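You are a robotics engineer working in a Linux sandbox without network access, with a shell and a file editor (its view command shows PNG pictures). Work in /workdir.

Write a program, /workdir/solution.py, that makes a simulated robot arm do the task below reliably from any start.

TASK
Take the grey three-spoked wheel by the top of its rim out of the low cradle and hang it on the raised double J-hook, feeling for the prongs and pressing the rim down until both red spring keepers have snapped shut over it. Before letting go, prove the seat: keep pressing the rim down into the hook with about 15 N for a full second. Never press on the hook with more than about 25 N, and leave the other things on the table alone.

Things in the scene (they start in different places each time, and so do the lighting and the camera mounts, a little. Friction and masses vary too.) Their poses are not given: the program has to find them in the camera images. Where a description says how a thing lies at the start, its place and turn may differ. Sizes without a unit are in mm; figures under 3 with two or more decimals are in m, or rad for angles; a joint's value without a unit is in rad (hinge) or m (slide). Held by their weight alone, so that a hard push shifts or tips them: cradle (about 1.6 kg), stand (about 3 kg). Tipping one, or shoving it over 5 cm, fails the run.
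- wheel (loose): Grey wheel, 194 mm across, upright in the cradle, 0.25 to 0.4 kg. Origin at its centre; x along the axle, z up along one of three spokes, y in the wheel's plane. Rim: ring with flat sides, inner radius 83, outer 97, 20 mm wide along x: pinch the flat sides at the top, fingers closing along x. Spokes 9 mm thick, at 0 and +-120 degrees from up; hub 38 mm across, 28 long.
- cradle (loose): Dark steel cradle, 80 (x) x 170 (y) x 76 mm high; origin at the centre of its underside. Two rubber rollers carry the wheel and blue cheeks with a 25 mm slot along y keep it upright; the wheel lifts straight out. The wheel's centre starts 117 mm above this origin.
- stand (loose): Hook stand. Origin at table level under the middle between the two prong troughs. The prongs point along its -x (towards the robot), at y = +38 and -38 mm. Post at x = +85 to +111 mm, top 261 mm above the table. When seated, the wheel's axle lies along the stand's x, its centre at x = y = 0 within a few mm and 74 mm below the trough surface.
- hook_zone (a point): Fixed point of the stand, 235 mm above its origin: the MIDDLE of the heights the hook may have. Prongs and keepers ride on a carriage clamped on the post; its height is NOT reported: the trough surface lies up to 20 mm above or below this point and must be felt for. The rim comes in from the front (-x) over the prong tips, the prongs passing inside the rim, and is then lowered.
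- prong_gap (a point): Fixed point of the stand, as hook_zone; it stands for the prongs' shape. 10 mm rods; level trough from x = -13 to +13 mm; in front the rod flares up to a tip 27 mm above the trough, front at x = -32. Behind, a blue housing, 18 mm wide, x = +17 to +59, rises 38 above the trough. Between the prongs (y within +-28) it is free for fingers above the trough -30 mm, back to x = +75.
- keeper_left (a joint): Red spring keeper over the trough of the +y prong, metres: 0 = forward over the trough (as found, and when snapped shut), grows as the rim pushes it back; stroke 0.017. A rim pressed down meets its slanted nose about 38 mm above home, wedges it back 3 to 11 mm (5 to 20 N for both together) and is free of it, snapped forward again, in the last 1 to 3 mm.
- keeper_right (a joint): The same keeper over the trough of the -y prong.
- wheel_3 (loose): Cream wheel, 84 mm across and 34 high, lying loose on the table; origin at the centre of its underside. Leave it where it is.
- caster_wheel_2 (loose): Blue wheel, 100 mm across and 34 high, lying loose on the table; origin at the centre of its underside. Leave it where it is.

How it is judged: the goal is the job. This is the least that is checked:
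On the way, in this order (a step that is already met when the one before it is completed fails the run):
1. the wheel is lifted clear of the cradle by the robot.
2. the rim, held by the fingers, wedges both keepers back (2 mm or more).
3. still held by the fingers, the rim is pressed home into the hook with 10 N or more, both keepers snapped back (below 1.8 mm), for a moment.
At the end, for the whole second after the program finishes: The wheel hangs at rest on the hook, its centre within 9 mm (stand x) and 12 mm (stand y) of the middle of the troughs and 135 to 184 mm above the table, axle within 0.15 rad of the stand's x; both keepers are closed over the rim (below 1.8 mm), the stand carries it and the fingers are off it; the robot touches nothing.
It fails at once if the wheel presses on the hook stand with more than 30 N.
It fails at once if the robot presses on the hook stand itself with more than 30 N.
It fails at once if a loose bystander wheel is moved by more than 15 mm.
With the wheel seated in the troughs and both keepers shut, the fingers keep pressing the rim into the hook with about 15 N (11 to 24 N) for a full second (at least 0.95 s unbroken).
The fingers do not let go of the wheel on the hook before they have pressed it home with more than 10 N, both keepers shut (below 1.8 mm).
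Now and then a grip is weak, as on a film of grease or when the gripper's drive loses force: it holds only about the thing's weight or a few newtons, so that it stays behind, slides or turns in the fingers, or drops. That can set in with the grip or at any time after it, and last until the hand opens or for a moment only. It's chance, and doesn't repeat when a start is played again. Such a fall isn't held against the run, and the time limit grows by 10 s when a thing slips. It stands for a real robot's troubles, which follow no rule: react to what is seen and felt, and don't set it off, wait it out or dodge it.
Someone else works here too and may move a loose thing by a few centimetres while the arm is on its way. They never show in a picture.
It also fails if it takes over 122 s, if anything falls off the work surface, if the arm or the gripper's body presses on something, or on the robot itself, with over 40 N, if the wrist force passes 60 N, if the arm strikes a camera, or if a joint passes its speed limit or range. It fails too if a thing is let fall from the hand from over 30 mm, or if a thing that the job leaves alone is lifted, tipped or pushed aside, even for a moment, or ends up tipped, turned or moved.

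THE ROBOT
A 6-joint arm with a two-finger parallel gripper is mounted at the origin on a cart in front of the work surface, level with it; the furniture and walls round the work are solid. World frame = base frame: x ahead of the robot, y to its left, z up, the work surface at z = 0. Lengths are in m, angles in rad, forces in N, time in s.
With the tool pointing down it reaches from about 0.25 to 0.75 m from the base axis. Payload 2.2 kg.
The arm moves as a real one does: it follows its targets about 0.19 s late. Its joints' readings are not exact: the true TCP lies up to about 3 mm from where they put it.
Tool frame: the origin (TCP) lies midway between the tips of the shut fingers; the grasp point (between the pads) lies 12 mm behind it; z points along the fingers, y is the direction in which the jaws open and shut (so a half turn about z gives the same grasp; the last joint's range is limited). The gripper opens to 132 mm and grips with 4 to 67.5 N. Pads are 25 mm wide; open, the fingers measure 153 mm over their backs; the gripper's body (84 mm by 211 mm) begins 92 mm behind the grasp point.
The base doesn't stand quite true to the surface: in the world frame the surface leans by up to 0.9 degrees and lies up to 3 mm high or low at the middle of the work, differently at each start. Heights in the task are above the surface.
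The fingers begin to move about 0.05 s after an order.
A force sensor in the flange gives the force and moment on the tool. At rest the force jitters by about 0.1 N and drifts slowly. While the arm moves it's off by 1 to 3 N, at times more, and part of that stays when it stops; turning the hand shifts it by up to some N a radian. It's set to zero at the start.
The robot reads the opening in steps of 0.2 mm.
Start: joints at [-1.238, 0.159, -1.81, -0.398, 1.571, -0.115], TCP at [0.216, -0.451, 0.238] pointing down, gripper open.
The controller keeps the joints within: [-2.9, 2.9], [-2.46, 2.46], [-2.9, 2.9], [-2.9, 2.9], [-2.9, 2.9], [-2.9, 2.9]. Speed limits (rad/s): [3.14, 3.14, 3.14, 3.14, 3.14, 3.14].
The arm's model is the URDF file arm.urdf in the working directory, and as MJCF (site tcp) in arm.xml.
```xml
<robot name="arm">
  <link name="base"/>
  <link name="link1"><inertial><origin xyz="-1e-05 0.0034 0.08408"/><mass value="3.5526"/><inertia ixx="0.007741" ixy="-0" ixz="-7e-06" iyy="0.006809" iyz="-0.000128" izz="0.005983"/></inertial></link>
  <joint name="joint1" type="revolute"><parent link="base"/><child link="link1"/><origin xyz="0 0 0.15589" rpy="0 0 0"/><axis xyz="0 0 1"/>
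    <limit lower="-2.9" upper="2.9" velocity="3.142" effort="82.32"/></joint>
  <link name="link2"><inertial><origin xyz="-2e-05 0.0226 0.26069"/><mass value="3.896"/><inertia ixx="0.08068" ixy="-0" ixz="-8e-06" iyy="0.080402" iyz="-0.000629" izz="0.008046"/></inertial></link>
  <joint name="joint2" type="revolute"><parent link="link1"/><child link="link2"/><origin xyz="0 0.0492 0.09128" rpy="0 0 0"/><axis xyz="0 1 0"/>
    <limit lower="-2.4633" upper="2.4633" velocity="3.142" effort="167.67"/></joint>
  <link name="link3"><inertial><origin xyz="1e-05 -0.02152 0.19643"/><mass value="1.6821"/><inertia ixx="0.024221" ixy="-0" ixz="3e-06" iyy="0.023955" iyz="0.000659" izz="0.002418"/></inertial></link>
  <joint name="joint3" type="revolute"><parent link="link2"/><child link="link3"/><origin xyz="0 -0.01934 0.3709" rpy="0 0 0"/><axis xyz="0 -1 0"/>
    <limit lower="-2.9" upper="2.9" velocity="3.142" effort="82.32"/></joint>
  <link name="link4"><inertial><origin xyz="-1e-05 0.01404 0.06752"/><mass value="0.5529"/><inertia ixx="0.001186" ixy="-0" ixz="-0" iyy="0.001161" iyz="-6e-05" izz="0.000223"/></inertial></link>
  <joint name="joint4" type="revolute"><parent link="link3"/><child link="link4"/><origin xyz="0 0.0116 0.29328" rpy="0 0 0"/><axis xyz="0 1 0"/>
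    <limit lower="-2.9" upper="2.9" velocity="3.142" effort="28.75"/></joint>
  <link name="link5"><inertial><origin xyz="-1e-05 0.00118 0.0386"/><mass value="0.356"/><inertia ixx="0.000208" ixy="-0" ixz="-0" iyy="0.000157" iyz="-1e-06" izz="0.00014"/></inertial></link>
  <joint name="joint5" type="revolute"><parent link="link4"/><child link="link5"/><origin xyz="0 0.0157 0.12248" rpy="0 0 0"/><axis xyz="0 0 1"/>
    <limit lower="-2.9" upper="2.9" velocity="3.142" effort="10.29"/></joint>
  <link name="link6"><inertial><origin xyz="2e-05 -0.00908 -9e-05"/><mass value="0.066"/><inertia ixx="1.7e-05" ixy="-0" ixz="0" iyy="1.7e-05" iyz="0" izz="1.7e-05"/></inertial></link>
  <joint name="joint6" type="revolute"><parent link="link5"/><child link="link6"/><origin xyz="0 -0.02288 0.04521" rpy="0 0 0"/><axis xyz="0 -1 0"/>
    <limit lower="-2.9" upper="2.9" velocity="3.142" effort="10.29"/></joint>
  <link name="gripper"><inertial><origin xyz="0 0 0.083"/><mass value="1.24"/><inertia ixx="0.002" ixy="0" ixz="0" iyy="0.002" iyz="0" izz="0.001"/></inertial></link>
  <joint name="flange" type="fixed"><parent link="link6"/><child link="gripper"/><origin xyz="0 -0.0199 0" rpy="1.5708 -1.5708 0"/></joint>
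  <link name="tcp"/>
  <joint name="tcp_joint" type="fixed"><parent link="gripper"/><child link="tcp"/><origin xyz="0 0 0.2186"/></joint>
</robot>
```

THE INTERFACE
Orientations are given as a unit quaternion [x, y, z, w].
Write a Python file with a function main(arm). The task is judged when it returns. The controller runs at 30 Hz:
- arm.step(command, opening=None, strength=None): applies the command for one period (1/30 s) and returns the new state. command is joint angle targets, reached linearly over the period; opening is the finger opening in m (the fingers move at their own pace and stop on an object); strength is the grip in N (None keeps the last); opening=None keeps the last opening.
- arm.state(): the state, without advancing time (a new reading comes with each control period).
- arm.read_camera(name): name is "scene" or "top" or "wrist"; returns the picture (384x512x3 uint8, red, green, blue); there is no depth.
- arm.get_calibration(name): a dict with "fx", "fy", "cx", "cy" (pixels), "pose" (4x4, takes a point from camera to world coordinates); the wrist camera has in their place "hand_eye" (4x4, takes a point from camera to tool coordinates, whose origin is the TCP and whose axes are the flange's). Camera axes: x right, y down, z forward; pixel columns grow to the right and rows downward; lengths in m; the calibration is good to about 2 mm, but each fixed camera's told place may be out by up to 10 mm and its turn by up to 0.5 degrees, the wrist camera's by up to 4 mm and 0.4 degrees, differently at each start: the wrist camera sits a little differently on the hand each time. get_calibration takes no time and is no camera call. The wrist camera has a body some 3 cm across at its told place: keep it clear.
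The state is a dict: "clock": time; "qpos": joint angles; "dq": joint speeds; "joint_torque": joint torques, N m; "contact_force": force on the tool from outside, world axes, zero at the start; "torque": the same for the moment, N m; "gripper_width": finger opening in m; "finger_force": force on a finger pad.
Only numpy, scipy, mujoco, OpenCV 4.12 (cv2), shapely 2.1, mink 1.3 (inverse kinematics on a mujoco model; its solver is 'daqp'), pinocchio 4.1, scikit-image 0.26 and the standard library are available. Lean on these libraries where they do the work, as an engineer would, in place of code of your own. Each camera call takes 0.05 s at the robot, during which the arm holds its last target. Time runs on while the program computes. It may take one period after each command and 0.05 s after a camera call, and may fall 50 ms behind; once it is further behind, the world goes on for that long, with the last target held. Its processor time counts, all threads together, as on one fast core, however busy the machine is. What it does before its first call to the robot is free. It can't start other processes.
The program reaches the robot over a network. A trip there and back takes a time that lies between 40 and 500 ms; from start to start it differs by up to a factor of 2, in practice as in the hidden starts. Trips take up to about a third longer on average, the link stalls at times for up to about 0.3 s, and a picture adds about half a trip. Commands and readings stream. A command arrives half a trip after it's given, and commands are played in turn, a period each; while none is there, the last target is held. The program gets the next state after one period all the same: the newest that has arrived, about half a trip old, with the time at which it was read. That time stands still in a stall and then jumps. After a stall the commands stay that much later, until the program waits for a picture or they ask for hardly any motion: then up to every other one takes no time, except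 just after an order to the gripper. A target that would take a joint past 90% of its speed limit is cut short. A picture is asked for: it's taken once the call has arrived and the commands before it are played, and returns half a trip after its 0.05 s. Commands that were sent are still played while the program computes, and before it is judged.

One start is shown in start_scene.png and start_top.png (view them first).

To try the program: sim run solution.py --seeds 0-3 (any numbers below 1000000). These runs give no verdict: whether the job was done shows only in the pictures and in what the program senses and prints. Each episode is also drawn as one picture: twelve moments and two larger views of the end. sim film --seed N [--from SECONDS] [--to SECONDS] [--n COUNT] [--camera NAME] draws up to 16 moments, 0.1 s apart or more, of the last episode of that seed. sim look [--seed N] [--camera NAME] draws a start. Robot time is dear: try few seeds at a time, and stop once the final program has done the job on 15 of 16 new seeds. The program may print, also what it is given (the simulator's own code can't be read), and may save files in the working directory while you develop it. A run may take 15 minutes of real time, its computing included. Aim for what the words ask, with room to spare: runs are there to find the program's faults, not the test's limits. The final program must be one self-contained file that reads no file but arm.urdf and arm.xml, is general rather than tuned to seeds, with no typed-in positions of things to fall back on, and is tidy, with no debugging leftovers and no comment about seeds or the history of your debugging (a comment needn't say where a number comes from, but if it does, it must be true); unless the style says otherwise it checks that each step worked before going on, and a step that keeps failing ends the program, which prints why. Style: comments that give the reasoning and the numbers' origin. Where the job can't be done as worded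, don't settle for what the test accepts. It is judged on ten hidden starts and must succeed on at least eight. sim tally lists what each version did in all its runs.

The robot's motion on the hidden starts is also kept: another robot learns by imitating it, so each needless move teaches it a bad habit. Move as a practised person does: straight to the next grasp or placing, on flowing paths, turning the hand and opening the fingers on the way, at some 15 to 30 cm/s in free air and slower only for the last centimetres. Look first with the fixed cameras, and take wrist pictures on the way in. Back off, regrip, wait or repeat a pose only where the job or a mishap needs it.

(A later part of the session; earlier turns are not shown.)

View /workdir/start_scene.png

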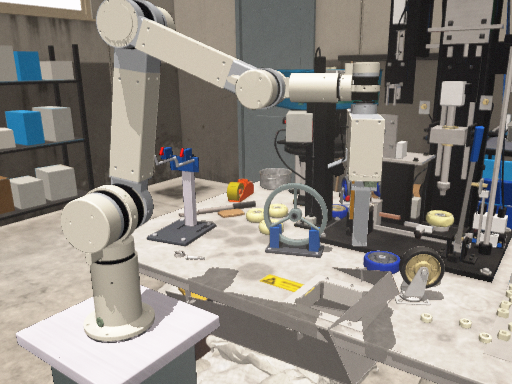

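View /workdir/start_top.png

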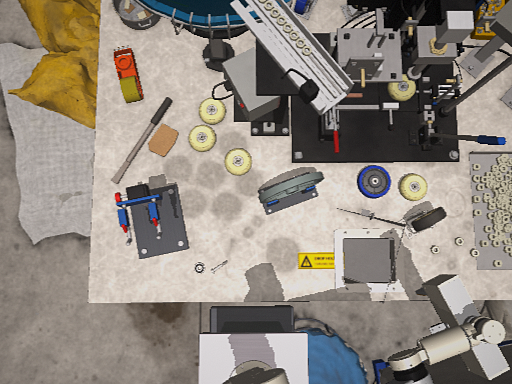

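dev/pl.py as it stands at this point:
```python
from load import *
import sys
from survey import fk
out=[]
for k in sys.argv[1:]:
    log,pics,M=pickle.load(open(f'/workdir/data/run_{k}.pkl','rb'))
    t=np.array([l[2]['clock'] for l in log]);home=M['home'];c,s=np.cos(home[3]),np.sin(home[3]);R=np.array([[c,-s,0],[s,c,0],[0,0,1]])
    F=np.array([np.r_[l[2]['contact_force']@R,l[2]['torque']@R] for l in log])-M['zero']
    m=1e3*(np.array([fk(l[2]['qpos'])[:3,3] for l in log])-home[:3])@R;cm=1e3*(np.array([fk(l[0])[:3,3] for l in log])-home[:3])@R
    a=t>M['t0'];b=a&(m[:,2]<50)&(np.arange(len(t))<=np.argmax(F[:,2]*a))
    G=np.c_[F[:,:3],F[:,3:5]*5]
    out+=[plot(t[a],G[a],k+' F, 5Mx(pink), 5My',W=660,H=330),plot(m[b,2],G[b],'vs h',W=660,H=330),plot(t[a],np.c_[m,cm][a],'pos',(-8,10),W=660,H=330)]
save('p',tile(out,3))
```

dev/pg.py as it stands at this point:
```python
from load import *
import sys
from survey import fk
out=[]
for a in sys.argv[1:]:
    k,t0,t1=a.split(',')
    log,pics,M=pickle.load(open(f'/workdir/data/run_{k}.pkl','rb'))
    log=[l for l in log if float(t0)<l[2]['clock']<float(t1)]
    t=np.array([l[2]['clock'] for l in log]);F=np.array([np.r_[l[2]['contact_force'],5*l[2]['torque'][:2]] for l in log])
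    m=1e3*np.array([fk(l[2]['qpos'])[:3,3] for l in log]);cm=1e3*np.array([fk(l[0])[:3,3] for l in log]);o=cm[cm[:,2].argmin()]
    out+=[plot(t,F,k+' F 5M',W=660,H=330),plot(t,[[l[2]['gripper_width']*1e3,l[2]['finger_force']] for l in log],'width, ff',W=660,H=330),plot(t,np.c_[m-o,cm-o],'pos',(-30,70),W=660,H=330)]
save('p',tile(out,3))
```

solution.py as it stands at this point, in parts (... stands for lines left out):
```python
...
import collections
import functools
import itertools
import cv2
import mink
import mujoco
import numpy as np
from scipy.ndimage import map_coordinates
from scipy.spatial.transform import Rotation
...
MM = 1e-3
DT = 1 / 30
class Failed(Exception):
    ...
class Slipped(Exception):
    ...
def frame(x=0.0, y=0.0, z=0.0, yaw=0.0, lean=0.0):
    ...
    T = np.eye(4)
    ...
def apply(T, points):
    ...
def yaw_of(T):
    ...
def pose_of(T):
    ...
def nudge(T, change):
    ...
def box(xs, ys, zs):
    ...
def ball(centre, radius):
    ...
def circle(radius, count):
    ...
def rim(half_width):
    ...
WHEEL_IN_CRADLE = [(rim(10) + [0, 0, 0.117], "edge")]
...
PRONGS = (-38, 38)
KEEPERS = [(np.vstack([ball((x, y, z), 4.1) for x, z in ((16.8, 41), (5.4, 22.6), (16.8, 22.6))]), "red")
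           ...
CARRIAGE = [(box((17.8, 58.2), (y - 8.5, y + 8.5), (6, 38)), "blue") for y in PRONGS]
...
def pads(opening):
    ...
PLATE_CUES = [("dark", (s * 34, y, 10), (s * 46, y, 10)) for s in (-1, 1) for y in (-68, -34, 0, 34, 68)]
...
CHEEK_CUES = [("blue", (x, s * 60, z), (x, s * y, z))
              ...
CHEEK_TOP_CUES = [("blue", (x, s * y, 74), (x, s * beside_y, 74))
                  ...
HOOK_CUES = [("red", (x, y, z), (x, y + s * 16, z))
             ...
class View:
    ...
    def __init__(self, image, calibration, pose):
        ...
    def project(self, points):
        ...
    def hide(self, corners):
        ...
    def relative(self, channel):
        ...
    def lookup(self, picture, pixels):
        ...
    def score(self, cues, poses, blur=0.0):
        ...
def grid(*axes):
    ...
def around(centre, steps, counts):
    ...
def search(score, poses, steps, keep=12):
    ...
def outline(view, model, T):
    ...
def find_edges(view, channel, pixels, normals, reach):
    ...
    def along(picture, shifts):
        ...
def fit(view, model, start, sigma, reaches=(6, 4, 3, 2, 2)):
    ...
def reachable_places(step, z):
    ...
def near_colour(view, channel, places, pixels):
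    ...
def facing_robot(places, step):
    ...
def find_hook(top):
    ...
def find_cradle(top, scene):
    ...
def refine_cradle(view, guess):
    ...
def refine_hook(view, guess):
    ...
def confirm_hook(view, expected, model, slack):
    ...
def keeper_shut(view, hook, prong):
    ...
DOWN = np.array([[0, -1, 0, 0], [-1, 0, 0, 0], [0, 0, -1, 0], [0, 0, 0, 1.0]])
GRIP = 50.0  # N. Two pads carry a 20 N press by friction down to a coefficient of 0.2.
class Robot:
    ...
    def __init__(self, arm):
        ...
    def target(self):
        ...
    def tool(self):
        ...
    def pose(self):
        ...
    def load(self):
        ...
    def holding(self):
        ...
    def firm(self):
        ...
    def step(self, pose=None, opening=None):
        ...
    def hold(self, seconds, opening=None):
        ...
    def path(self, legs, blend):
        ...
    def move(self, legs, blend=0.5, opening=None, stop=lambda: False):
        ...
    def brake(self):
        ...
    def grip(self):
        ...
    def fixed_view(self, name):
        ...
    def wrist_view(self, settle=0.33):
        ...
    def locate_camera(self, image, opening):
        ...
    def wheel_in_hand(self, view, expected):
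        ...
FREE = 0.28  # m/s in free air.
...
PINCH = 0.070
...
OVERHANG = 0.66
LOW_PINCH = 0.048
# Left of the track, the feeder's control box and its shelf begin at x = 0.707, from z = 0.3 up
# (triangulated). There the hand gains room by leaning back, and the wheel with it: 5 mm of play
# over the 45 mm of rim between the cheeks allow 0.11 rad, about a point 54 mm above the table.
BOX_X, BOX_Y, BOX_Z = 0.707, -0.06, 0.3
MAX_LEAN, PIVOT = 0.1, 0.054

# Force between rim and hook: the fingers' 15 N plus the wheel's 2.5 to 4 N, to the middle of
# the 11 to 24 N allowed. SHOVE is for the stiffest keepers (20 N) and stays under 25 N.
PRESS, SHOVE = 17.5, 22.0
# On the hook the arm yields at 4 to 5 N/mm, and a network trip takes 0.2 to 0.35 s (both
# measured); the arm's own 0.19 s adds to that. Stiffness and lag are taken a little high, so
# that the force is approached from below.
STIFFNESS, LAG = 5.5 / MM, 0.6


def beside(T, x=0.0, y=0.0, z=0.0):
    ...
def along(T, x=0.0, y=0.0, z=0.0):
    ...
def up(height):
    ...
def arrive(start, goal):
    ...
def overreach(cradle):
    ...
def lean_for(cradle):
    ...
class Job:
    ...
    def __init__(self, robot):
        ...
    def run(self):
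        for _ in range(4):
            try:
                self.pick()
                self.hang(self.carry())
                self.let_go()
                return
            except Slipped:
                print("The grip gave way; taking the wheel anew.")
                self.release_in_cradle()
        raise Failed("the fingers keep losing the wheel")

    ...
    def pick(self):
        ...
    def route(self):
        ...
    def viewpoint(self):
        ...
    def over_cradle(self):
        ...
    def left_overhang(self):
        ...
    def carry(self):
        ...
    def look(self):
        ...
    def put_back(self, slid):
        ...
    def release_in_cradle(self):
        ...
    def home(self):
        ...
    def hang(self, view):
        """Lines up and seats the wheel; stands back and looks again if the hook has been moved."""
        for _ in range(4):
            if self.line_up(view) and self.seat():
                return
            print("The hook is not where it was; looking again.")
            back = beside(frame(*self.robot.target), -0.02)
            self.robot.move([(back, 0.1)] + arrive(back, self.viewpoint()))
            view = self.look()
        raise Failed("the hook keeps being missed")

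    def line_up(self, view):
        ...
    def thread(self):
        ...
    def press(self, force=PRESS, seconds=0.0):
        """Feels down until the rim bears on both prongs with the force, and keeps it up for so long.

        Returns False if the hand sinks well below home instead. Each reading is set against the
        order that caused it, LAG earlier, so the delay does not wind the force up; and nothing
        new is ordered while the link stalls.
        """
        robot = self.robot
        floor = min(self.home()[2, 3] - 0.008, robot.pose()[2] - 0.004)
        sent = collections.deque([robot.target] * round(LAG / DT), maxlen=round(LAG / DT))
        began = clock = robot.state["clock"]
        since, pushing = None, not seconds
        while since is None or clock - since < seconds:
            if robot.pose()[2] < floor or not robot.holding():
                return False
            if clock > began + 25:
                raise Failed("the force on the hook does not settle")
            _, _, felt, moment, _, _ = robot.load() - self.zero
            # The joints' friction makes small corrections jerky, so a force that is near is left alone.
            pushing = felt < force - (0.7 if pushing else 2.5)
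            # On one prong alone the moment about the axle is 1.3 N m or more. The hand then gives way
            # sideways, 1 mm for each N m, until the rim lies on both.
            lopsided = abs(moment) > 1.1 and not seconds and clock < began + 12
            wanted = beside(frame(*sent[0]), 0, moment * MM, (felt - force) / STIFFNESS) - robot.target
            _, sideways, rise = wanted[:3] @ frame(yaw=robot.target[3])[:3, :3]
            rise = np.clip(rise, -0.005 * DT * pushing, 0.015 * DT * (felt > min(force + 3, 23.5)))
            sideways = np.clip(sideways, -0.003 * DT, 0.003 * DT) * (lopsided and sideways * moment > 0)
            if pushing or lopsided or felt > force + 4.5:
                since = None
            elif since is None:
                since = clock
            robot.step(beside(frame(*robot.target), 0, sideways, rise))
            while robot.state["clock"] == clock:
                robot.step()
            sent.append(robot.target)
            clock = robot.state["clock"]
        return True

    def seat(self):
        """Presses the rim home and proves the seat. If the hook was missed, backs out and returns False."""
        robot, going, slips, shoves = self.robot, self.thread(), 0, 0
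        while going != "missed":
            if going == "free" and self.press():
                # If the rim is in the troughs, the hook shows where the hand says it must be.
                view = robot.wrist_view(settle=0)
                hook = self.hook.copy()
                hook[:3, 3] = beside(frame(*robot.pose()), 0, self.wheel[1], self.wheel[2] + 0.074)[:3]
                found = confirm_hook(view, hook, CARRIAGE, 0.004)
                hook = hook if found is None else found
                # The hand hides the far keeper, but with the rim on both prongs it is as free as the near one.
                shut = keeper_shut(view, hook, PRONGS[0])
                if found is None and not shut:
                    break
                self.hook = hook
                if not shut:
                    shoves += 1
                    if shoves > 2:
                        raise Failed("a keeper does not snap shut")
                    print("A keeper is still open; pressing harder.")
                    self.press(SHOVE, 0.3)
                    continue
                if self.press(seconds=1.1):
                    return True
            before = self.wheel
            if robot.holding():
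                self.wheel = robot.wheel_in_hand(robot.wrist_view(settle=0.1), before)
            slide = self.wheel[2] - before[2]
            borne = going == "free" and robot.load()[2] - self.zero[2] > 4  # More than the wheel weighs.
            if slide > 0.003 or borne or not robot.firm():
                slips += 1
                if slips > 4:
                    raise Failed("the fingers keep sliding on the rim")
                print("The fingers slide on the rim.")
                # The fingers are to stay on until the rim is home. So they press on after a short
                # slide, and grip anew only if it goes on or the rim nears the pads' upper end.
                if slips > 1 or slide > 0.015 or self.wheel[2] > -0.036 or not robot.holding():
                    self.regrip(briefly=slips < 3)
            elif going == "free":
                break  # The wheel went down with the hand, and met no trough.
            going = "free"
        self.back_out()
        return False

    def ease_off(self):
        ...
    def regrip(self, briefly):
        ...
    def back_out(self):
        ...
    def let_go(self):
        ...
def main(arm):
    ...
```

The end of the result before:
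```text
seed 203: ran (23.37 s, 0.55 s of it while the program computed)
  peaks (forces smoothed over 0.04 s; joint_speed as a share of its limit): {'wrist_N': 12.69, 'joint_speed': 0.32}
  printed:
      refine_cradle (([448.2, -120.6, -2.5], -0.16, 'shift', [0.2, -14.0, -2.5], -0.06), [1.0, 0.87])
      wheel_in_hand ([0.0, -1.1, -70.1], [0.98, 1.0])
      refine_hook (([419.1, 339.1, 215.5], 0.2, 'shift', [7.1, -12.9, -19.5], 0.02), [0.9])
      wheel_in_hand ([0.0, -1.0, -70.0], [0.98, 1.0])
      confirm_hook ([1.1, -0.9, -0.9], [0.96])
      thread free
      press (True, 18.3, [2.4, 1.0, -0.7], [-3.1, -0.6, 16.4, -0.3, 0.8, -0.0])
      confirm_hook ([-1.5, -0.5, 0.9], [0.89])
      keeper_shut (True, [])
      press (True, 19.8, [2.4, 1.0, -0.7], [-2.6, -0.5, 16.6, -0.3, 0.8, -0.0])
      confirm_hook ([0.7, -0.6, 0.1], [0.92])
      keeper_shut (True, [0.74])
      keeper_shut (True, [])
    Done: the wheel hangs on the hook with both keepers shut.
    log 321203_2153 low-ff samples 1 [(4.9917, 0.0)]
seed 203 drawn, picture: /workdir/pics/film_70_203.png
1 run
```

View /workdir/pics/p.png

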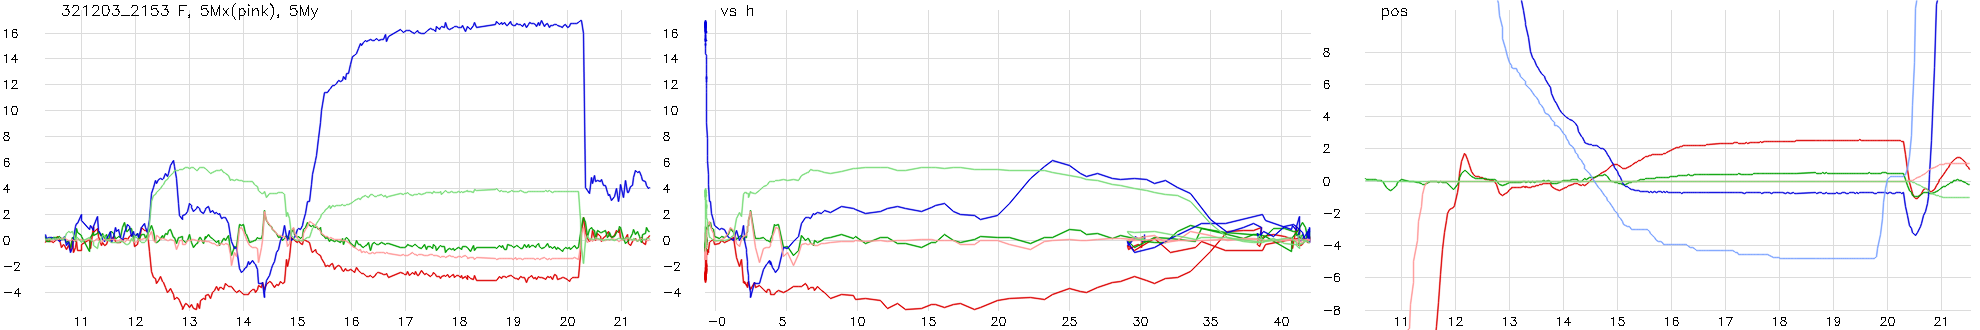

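```bash
cd /workdir; python3 -c "
import cv2,numpy as np
a=cv2.imread('pics/film_69_203.png')
fr=[a[225*(i//4):225*(i//4+1),300*(i%4):300*(i%4+1)] for i in range(12)]
g=[cv2.cvtColor(f,6).astype(np.float32) for f in fr]
rows=[]
for i in range(4,11):
    r=(slice(45,90),slice(72,106))
    W=np.eye(2,3,dtype=np.float32)
    cv2.findTransformECC(g[10][r],g[i][r],W,cv2.MOTION_TRANSLATION,(3,100,1e-5),None,1)
    print(i,W[:,2], np.abs(g[i]-g[10])[15:].sum())
    rows.append(cv2.resize(np.vstack([fr[i][30:150,60:130],np.clip(4*cv2.absdiff(fr[i],fr[10])[30:150,60:130].astype(int),0,255).astype(np.uint8)]),None,fx=3.5,fy=3.5))
cv2.imwrite('pics/p.png',np.hstack(rows))"
```

View /workdir/pics/p.png

```text
4 [-0.37871197 -6.3060756 ] 99321.0
5 [-0.08420336 -1.227057  ] 28056.0
6 [-0.0869865 -1.0303223] 22686.0
7 [-0.03693906 -0.70860815] 17429.0
8 [-0.05449834 -0.3757648 ] 11340.0
9 [-0.04841785 -0.2230715 ] 6925.0
10 [-2.6521436e-09 -3.5878120e-10] 0.0
```

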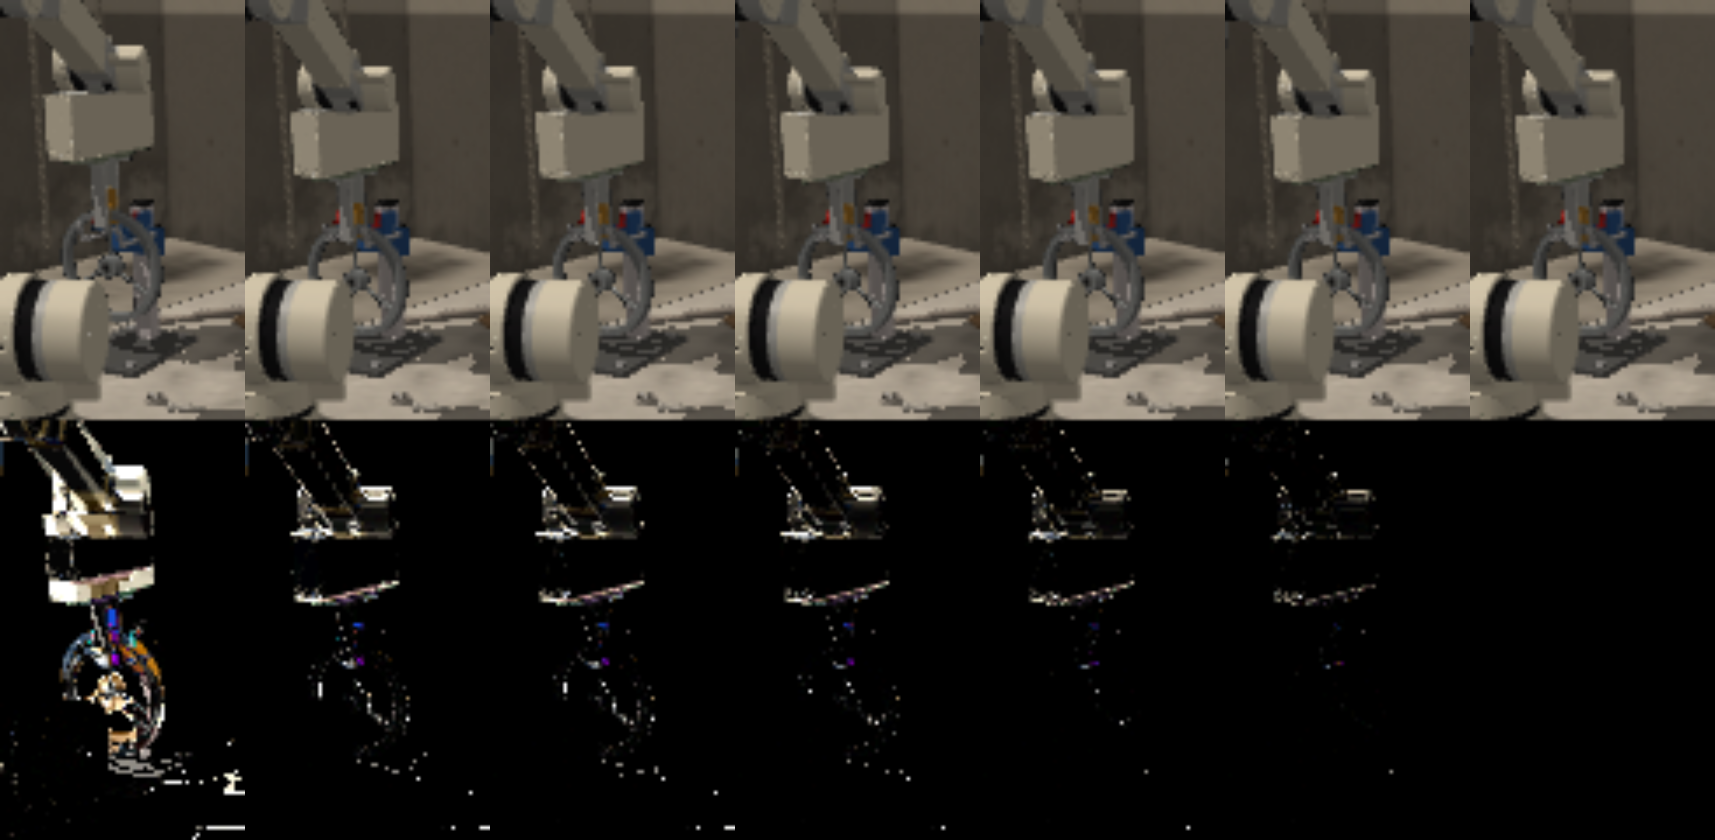

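```bash
cd /workdir; cp solution.py dev/before_near.py; python3 - <<'E'
s=open('solution.py').read()
def rep(a,b):
    global s
    assert s.count(a)==1,a
    s=s.replace(a,b)
rep("""        since, pushing = None, not seconds
""","""        since, near, pushing = None, np.inf, not seconds
""")
rep("""            # The joints' friction makes small corrections jerky, so a force that is near is left alone.
            pushing = felt < force - (0.7 if pushing else 2.5)
""","""            # The joints' friction makes small corrections jerky, so a force that is near is left alone.
            # Nor is the last bit chased for long: a poor grip may slide just short of it.
            if felt > force - 2.5:
                near = min(near, clock)
            pushing = felt < force - (0.7 if pushing and clock < near + 1.5 else 2.5)
            excess = min(felt - force, -1.5) if pushing else felt - force  # Enough to get there without creeping.
""")
rep("moment * MM, (felt - force) / STIFFNESS)","moment * MM, excess / STIFFNESS)")
rep("""            if pushing or lopsided or felt > force + 4.5:
""","""            if (pushing and not seconds) or lopsided or not force - 3.5 < felt < force + 4.5:
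""")
rep("self.press(SHOVE, 0.3)","self.press(SHOVE)")
rep("""# Force between rim and hook: the fingers' 15 N plus the wheel's 2.5 to 4 N, to the middle of
# the 11 to 24 N allowed. SHOVE is for the stiffest keepers (20 N) and stays under 25 N.
PRESS, SHOVE = 17.5, 22.0""","""# Force between rim and hook: the fingers' 15 N plus the wheel's 2.5 to 4 N, which keeps both well
# within the 11 to 24 N allowed. SHOVE is for the stiffest keepers (20 N) and stays under 25 N.
PRESS, SHOVE = 18.2, 21.5""")
open('solution.py','w').write(s)
E
cat dev/fault.py | head -60
cat solution.py dev/wrap.py > dev/d.py; sim run dev/d.py --seeds 203,200 | tee /tmp/o.txt; k=$(grep -oP 'log \K\S+' /tmp/o.txt); cd dev; python3 pl.py $k
```

View /workdir/pics/p.png

```text

# injected faults, development only
_F={'on':False,'done':False,'n':0,'phase':None}
def _mark(name):
    f=getattr(Job,name)
    def g(*a,**k):
        _F['phase']=name;_F['n']=0;return f(*a,**k)
    setattr(Job,name,g)
for _n in('carry','thread','pick'): _mark(_n)
def FAULT(s,q,opening,strength):
    _F['n']+=1
    if not _F['done'] and _F['phase']==PHASE and _F['n']==AFTER: _F['on']=True;_F['k']=0;print('  FAULT on',s.a.state()['clock'])
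    if _F['on'] and opening is not None and opening>.022: _F['on']=False;_F['done']=True;print('  FAULT off',s.a.state()['clock'])
    if _F['on']:
        _F['k']+=1
        if KIND=='weak': return q,opening,4.0
        return q,(.023 if _F['k']<14 else 0.0),strength
    return q,opening,strength
seed 203: ran (34.38 s, 0.92 s of it while the program computed)
  peaks (forces smoothed over 0.04 s; joint_speed as a share of its limit): {'wrist_N': 14.03, 'joint_speed': 0.32}
  printed:
      refine_cradle (([448.3, -120.5, -2.5], -0.16, 'shift', [0.3, -13.8, -2.5], -0.06), [0.99, 0.86])
      wheel_in_hand ([0.0, -0.7, -80.4], [0.89, 0.81])
    The grip gave way; taking the wheel anew.
      refine_cradle (([448.3, -121.1, -2.2], -0.16, 'shift', [0.0, -0.6, 0.3], -0.0), [0.92])
      wheel_in_hand ([0.0, -0.2, -74.3], [0.93, 0.86])
    The grip gave way; taking the wheel anew.
      refine_cradle (([448.3, -120.9, -2.5], -0.16, 'shift', [0.0, 0.2, -0.3], 0.0), [0.91])
      wheel_in_hand ([-0.0, 0.3, -72.3], [0.98, 0.96])
      refine_hook (([419.1, 339.4, 215.5], 0.2, 'shift', [7.1, -12.6, -19.5], 0.02), [0.92])
      wheel_in_hand ([-0.0, 0.2, -72.3], [0.98, 0.95])
      confirm_hook ([1.1, -1.2, -0.9], [0.97])
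      thread free
      press (True, 29.5, [2.4, 1.0, -2.5], [-3.7, -3.6, 17.3, -0.8, 0.9, -0.1])
      confirm_hook ([-1.6, -0.8, 2.3], [0.91])
      keeper_shut (True, [])
      press (True, 30.9, [2.5, 1.0, -2.6], [-3.3, -3.2, 17.1, -0.8, 0.8, -0.1])
      confirm_hook ([0.1, 0.0, 0.4], [0.92])
      keeper_shut (True, [0.74])
      keeper_shut (True, [])
    Done: the wheel hangs on the hook with both keepers shut.
    log 321203_3264 low-ff samples 126 [(5.5333, 25.56595265865326)]
seed 200: ran (22.17 s, 0.55 s of it while the program computed)
  peaks (forces smoothed over 0.04 s; joint_speed as a share of its limit): {'wrist_N': 17.42, 'joint_speed': 0.33}
  printed:
      refine_cradle (([445.2, -100.9, -4.6], -0.14, 'shift', [7.8, 8.4, -4.6], -0.05), [0.96, 0.88])
      wheel_in_hand ([0.0, -0.1, -67.8], [0.98, 0.87])
      refine_hook (([498.9, 137.5, 216.2], 0.04, 'shift', [8.9, 7.5, -18.8], -0.04), [0.92])
      wheel_in_hand ([0.0, -0.1, -67.9], [0.98, 0.89])
      confirm_hook ([-0.1, -1.4, -0.9], [0.97])
      thread free
      press (True, 16.9, [2.8, 0.4, 1.5], [-5.2, -0.0, 19.2, -0.2, 1.3, -0.0])
      confirm_hook ([-3.3, -1.0, -1.6], [0.92])
      keeper_shut (True, [])
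      press (True, 18.5, [2.8, 0.4, 1.5], [-5.7, -0.1, 19.6, -0.2, 1.3, -0.0])
      confirm_hook ([0.3, 0.4, -0.1], [0.81])
      keeper_shut (True, [0.65])
      keeper_shut (True, [])
    Done: the wheel hangs on the hook with both keepers shut.
    log 331497_2023 low-ff samples 1 [(19.1333, 7.82545134825341e-05)]
seed 200 drawn, picture: /workdir/pics/film_72_200.png
seed 203 drawn, picture: /workdir/pics/film_72_203.png
2 run
```

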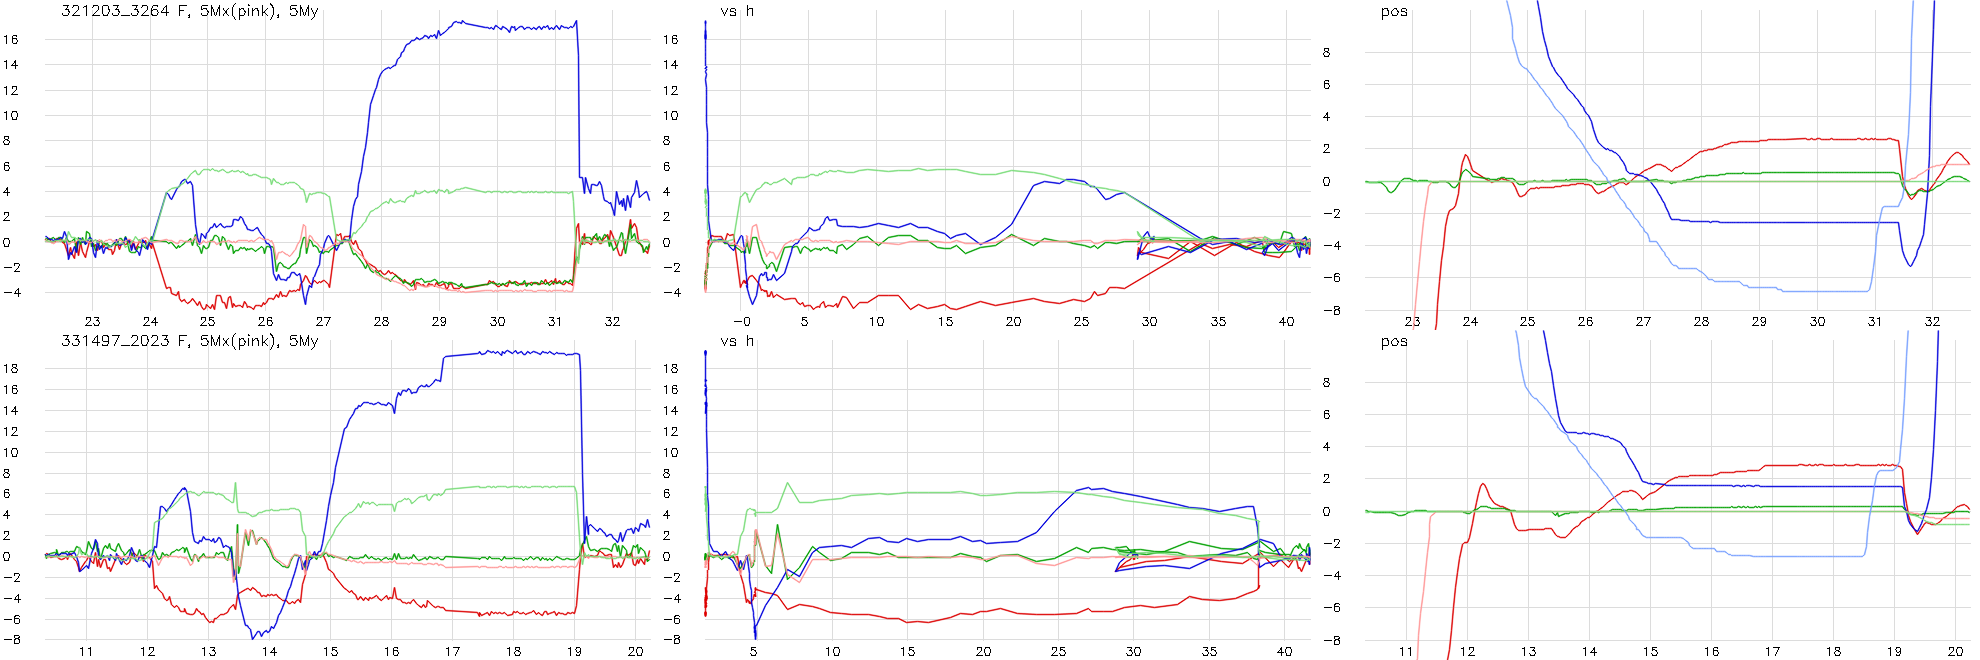

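```bash
cd /workdir/dev; python3 pg.py 321203_3264,4,12 321203_3264,11,20
```

View /workdir/pics/p.png

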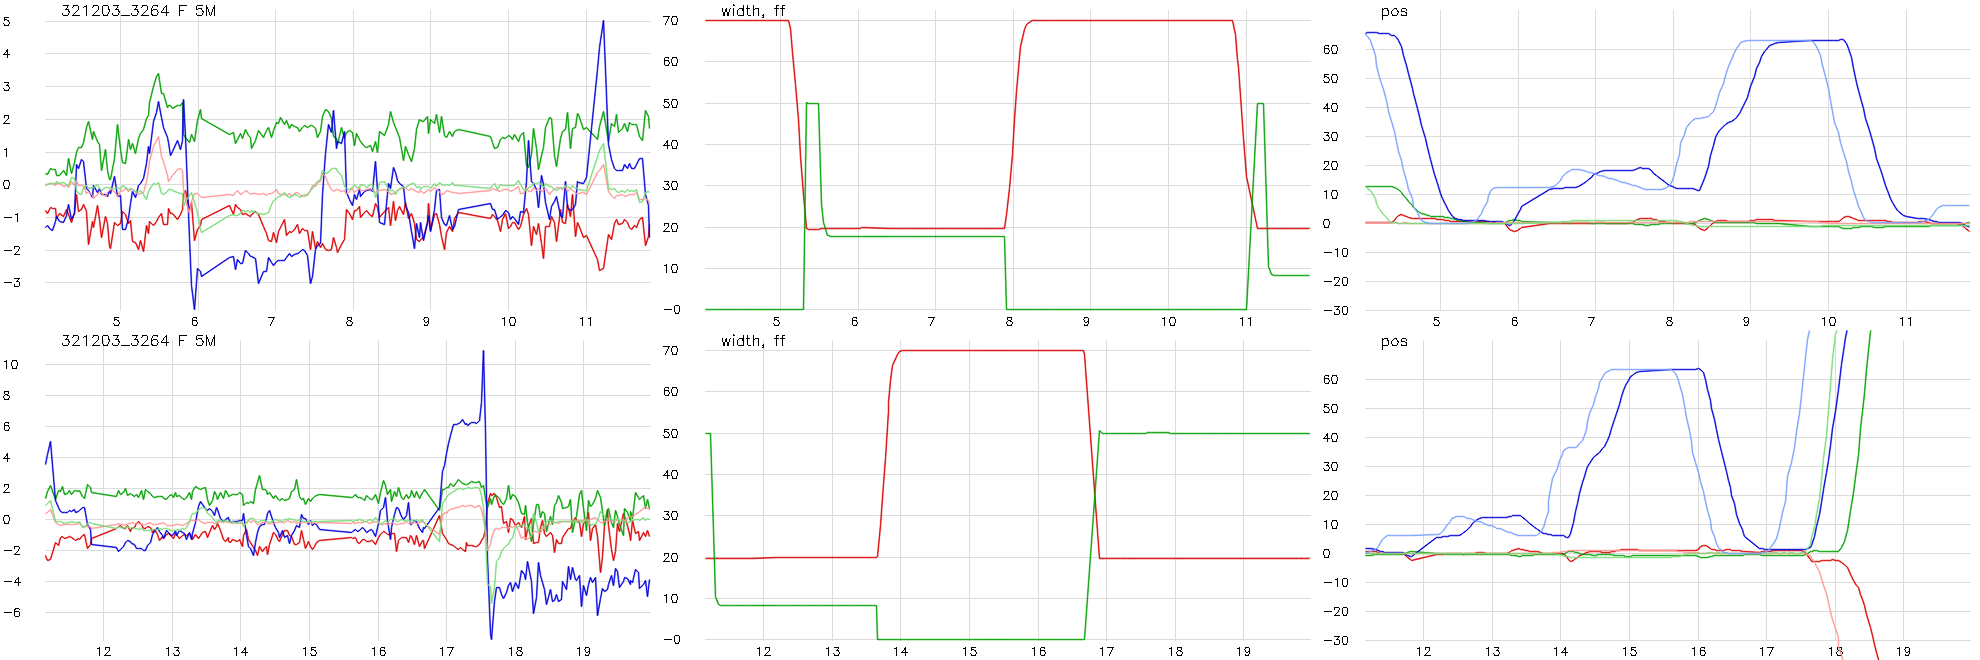

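```bash
cd /workdir; python3 - <<'E'
s=open('solution.py').read()
a="""        for _ in range(4):
            try:"""
assert s.count(a)==1
s=s.replace(a,a.replace("4","6"))
open('solution.py','w').write(s)
E
awk 'length>120{print FNR": "length}' solution.py; sim run solution.py --seeds 300-303; sim run solution.py --seeds 304-307
```

```text
seed 300: ran (23.08 s, 0.38 s of it while the program computed)
  peaks (forces smoothed over 0.04 s; joint_speed as a share of its limit): {'wrist_N': 14.98, 'joint_speed': 0.27}
  printed:
    Done: the wheel hangs on the hook with both keepers shut.
seed 301: ran (23.94 s, 0.5 s of it while the program computed)
  peaks (forces smoothed over 0.04 s; joint_speed as a share of its limit): {'wrist_N': 16.08, 'joint_speed': 0.26}
  printed:
    Done: the wheel hangs on the hook with both keepers shut.
seed 302: ran (27.62 s, 0.75 s of it while the program computed)
  peaks (forces smoothed over 0.04 s; joint_speed as a share of its limit): {'wrist_N': 15.04, 'joint_speed': 0.23}; upsets: ['stand was moved 35 mm at 12.0 s']
  printed:
    The hook is not where it was; looking again.
    Done: the wheel hangs on the hook with both keepers shut.
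seed 303: ran (23.07 s, 0.9 s of it while the program computed)
  peaks (forces smoothed over 0.04 s; joint_speed as a share of its limit): {'wrist_N': 15.89, 'joint_speed': 0.31}
  printed:
    Done: the wheel hangs on the hook with both keepers shut.
seed 300 drawn, picture: /workdir/pics/film_76_300.png
seed 301 drawn, picture: /workdir/pics/film_76_301.png
seed 302 drawn, picture: /workdir/pics/film_76_302.png
seed 303 drawn, picture: /workdir/pics/film_76_303.png
4 run
seed 304: ran (28.94 s, 0.57 s of it while the program computed)
  peaks (forces smoothed over 0.04 s; joint_speed as a share of its limit): {'wrist_N': 16.48, 'joint_speed': 0.32}
  printed:
    The grip gave way; taking the wheel anew.
    Done: the wheel hangs on the hook with both keepers shut.
seed 305: ran (26.77 s, 0.89 s of it while the program computed)
  peaks (forces smoothed over 0.04 s; joint_speed as a share of its limit): {'wrist_N': 15.53, 'joint_speed': 0.27}; upsets: ['stand was moved 32 mm at 11.6 s']
  printed:
    The hook is not where it was; looking again.
    Done: the wheel hangs on the hook with both keepers shut.
seed 306: ran (26.19 s, 0.6 s of it while the program computed)
  peaks (forces smoothed over 0.04 s; joint_speed as a share of its limit): {'wrist_N': 18.71, 'joint_speed': 0.24}; upsets: ['stand was moved 31 mm at 10.5 s']
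  printed:
    The hook is not where it was; looking again.
    Done: the wheel hangs on the hook with both keepers shut.
seed 307: ran (23.27 s, 0.72 s of it while the program computed)
  peaks (forces smoothed over 0.04 s; joint_speed as a share of its limit): {'wrist_N': 16.55, 'joint_speed': 0.22}
  printed:
    Done: the wheel hangs on the hook with both keepers shut.
seed 304 drawn, picture: /workdir/pics/film_80_304.png
seed 305 drawn, picture: /workdir/pics/film_80_305.png
seed 306 drawn, picture: /workdir/pics/film_80_306.png
seed 307 drawn, picture: /workdir/pics/film_80_307.png
4 run
```

```bash
cd /workdir; sim run solution.py --seeds 308-311; sim run solution.py --seeds 312-315
```

```text
seed 308: ran (23.37 s, 0.37 s of it while the program computed)
  peaks (forces smoothed over 0.04 s; joint_speed as a share of its limit): {'wrist_N': 15.66, 'joint_speed': 0.25}
  printed:
    Done: the wheel hangs on the hook with both keepers shut.
seed 309: ran (22.62 s, 0.28 s of it while the program computed)
  peaks (forces smoothed over 0.04 s; joint_speed as a share of its limit): {'wrist_N': 16.42, 'joint_speed': 0.24}
  printed:
    Done: the wheel hangs on the hook with both keepers shut.
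seed 310: ran (23.7 s, 0.72 s of it while the program computed)
  peaks (forces smoothed over 0.04 s; joint_speed as a share of its limit): {'wrist_N': 16.4, 'joint_speed': 0.28}
  printed:
    Done: the wheel hangs on the hook with both keepers shut.
seed 311: ran (26.59 s, 0.42 s of it while the program computed)
  peaks (forces smoothed over 0.04 s; joint_speed as a share of its limit): {'wrist_N': 16.99, 'joint_speed': 0.3}
  printed:
    The fingers slide on the rim.
    Done: the wheel hangs on the hook with both keepers shut.
seed 308 drawn, picture: /workdir/pics/film_84_308.png
seed 309 drawn, picture: /workdir/pics/film_84_309.png
seed 310 drawn, picture: /workdir/pics/film_84_310.png
seed 311 drawn, picture: /workdir/pics/film_84_311.png
4 run
seed 312: ran (34.44 s, 0.72 s of it while the program computed)
  peaks (forces smoothed over 0.04 s; joint_speed as a share of its limit): {'wrist_N': 15.64, 'joint_speed': 0.44}
  printed:
    The grip gave way; taking the wheel anew.
    The grip gave way; taking the wheel anew.
    Done: the wheel hangs on the hook with both keepers shut.
seed 313: ran (30.68 s, 0.72 s of it while the program computed)
  peaks (forces smoothed over 0.04 s; joint_speed as a share of its limit): {'wrist_N': 17.54, 'joint_speed': 0.32}; upsets: ['stand was moved 16 mm at 10.1 s']
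  printed:
    The hook is not where it was; looking again.
    The fingers slide on the rim.
    Done: the wheel hangs on the hook with both keepers shut.
seed 314: ran (23.45 s, 0.48 s of it while the program computed)
  peaks (forces smoothed over 0.04 s; joint_speed as a share of its limit): {'wrist_N': 17.5, 'joint_speed': 0.27}
  printed:
    Done: the wheel hangs on the hook with both keepers shut.
seed 315: ran (23.06 s, 0.96 s of it while the program computed)
  peaks (forces smoothed over 0.04 s; joint_speed as a share of its limit): {'wrist_N': 16.27, 'joint_speed': 0.24}
  printed:
    Done: the wheel hangs on the hook with both keepers shut.
seed 312 drawn, picture: /workdir/pics/film_88_312.png
seed 313 drawn, picture: /workdir/pics/film_88_313.png
seed 314 drawn, picture: /workdir/pics/film_88_314.png
seed 315 drawn, picture: /workdir/pics/film_88_315.png
4 run
```

```bash
cd /workdir; python3 -c "
import cv2,glob,numpy as np
t=[]
for s in range(300,316):
    a=cv2.imread(sorted(glob.glob(f'pics/film_*_{s}.png'))[-1])[675:,:600][40:370,60:500].copy()
    cv2.putText(a,str(s),(5,22),0,.8,(0,255,255),2);t.append(a)
cv2.imwrite('pics/ends.png',np.vstack([np.hstack(t[i:i+4]) for i in range(0,16,4)]))"
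sim film --seed 311 --from 14 --to 25 --n 16 --camera wrist; sim film --seed 313 --from 18 --to 29 --n 16 --camera wrist; sim tally | tail -5
```

View /workdir/pics/ends.png

```text
picture: /workdir/pics/part_4_311.png
picture: /workdir/pics/part_5_313.png
version 18, solution.py: 8 runs, on seeds 100-107; peak wrist force 50 N, highest fall 0 mm, largest shift of a thing to be left alone 0 mm
version 19, dev/d.py: 3 runs, on seeds 14,107,203; peak wrist force 15 N, highest fall 0 mm, largest shift of a thing to be left alone 0 mm
version 20, solution.py: 4 runs, on seeds 200-203; peak wrist force 17 N, highest fall 0 mm, largest shift of a thing to be left alone 0 mm
version 21, dev/d.py: 2 runs, on seeds 200,203; peak wrist force 17 N, highest fall 0 mm, largest shift of a thing to be left alone 0 mm
version 22, solution.py as it stands: 16 runs, on seeds 300-315; peak wrist force 19 N, highest fall 0 mm, largest shift of a thing to be left alone 0 mm
```

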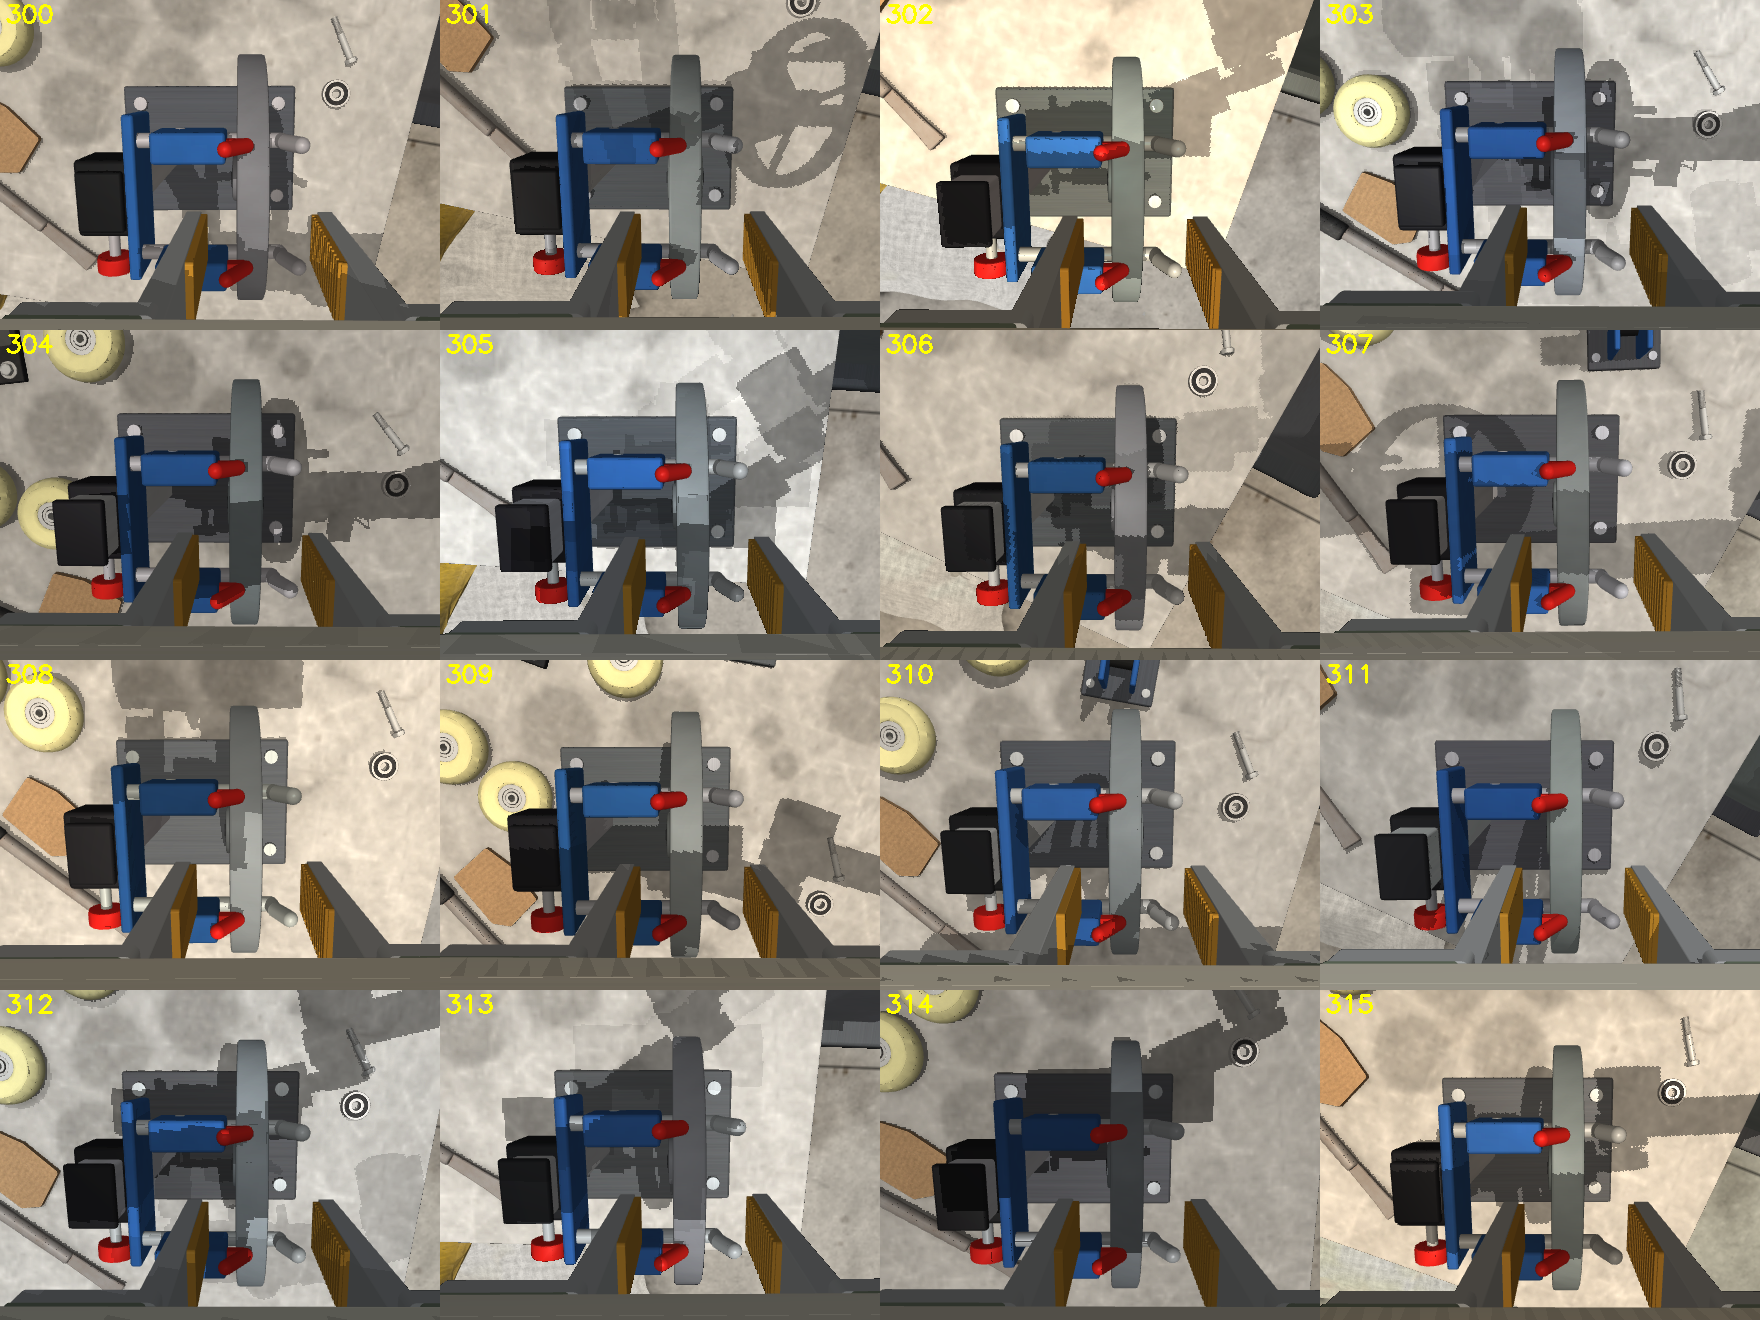

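View /workdir/pics/part_4_311.png

View /workdir/pics/part_5_313.png

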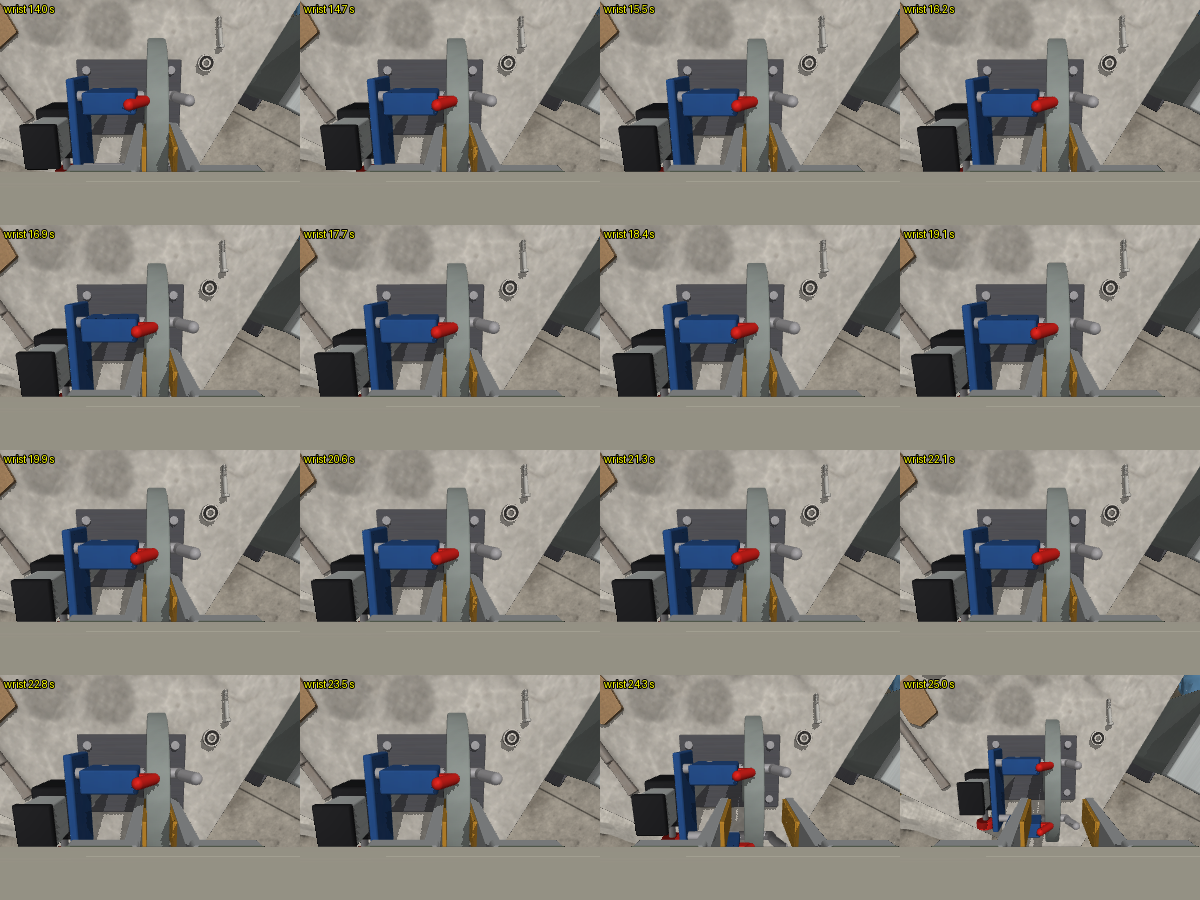

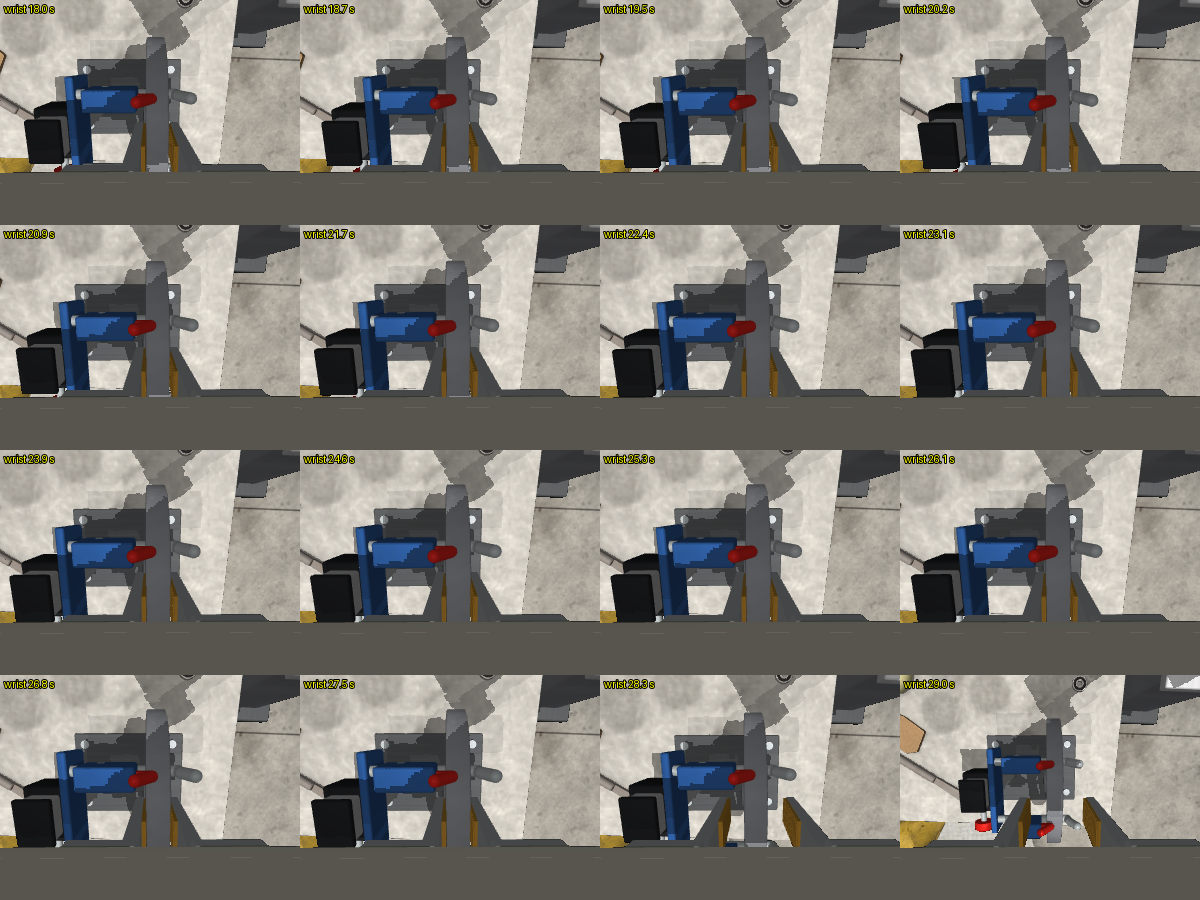

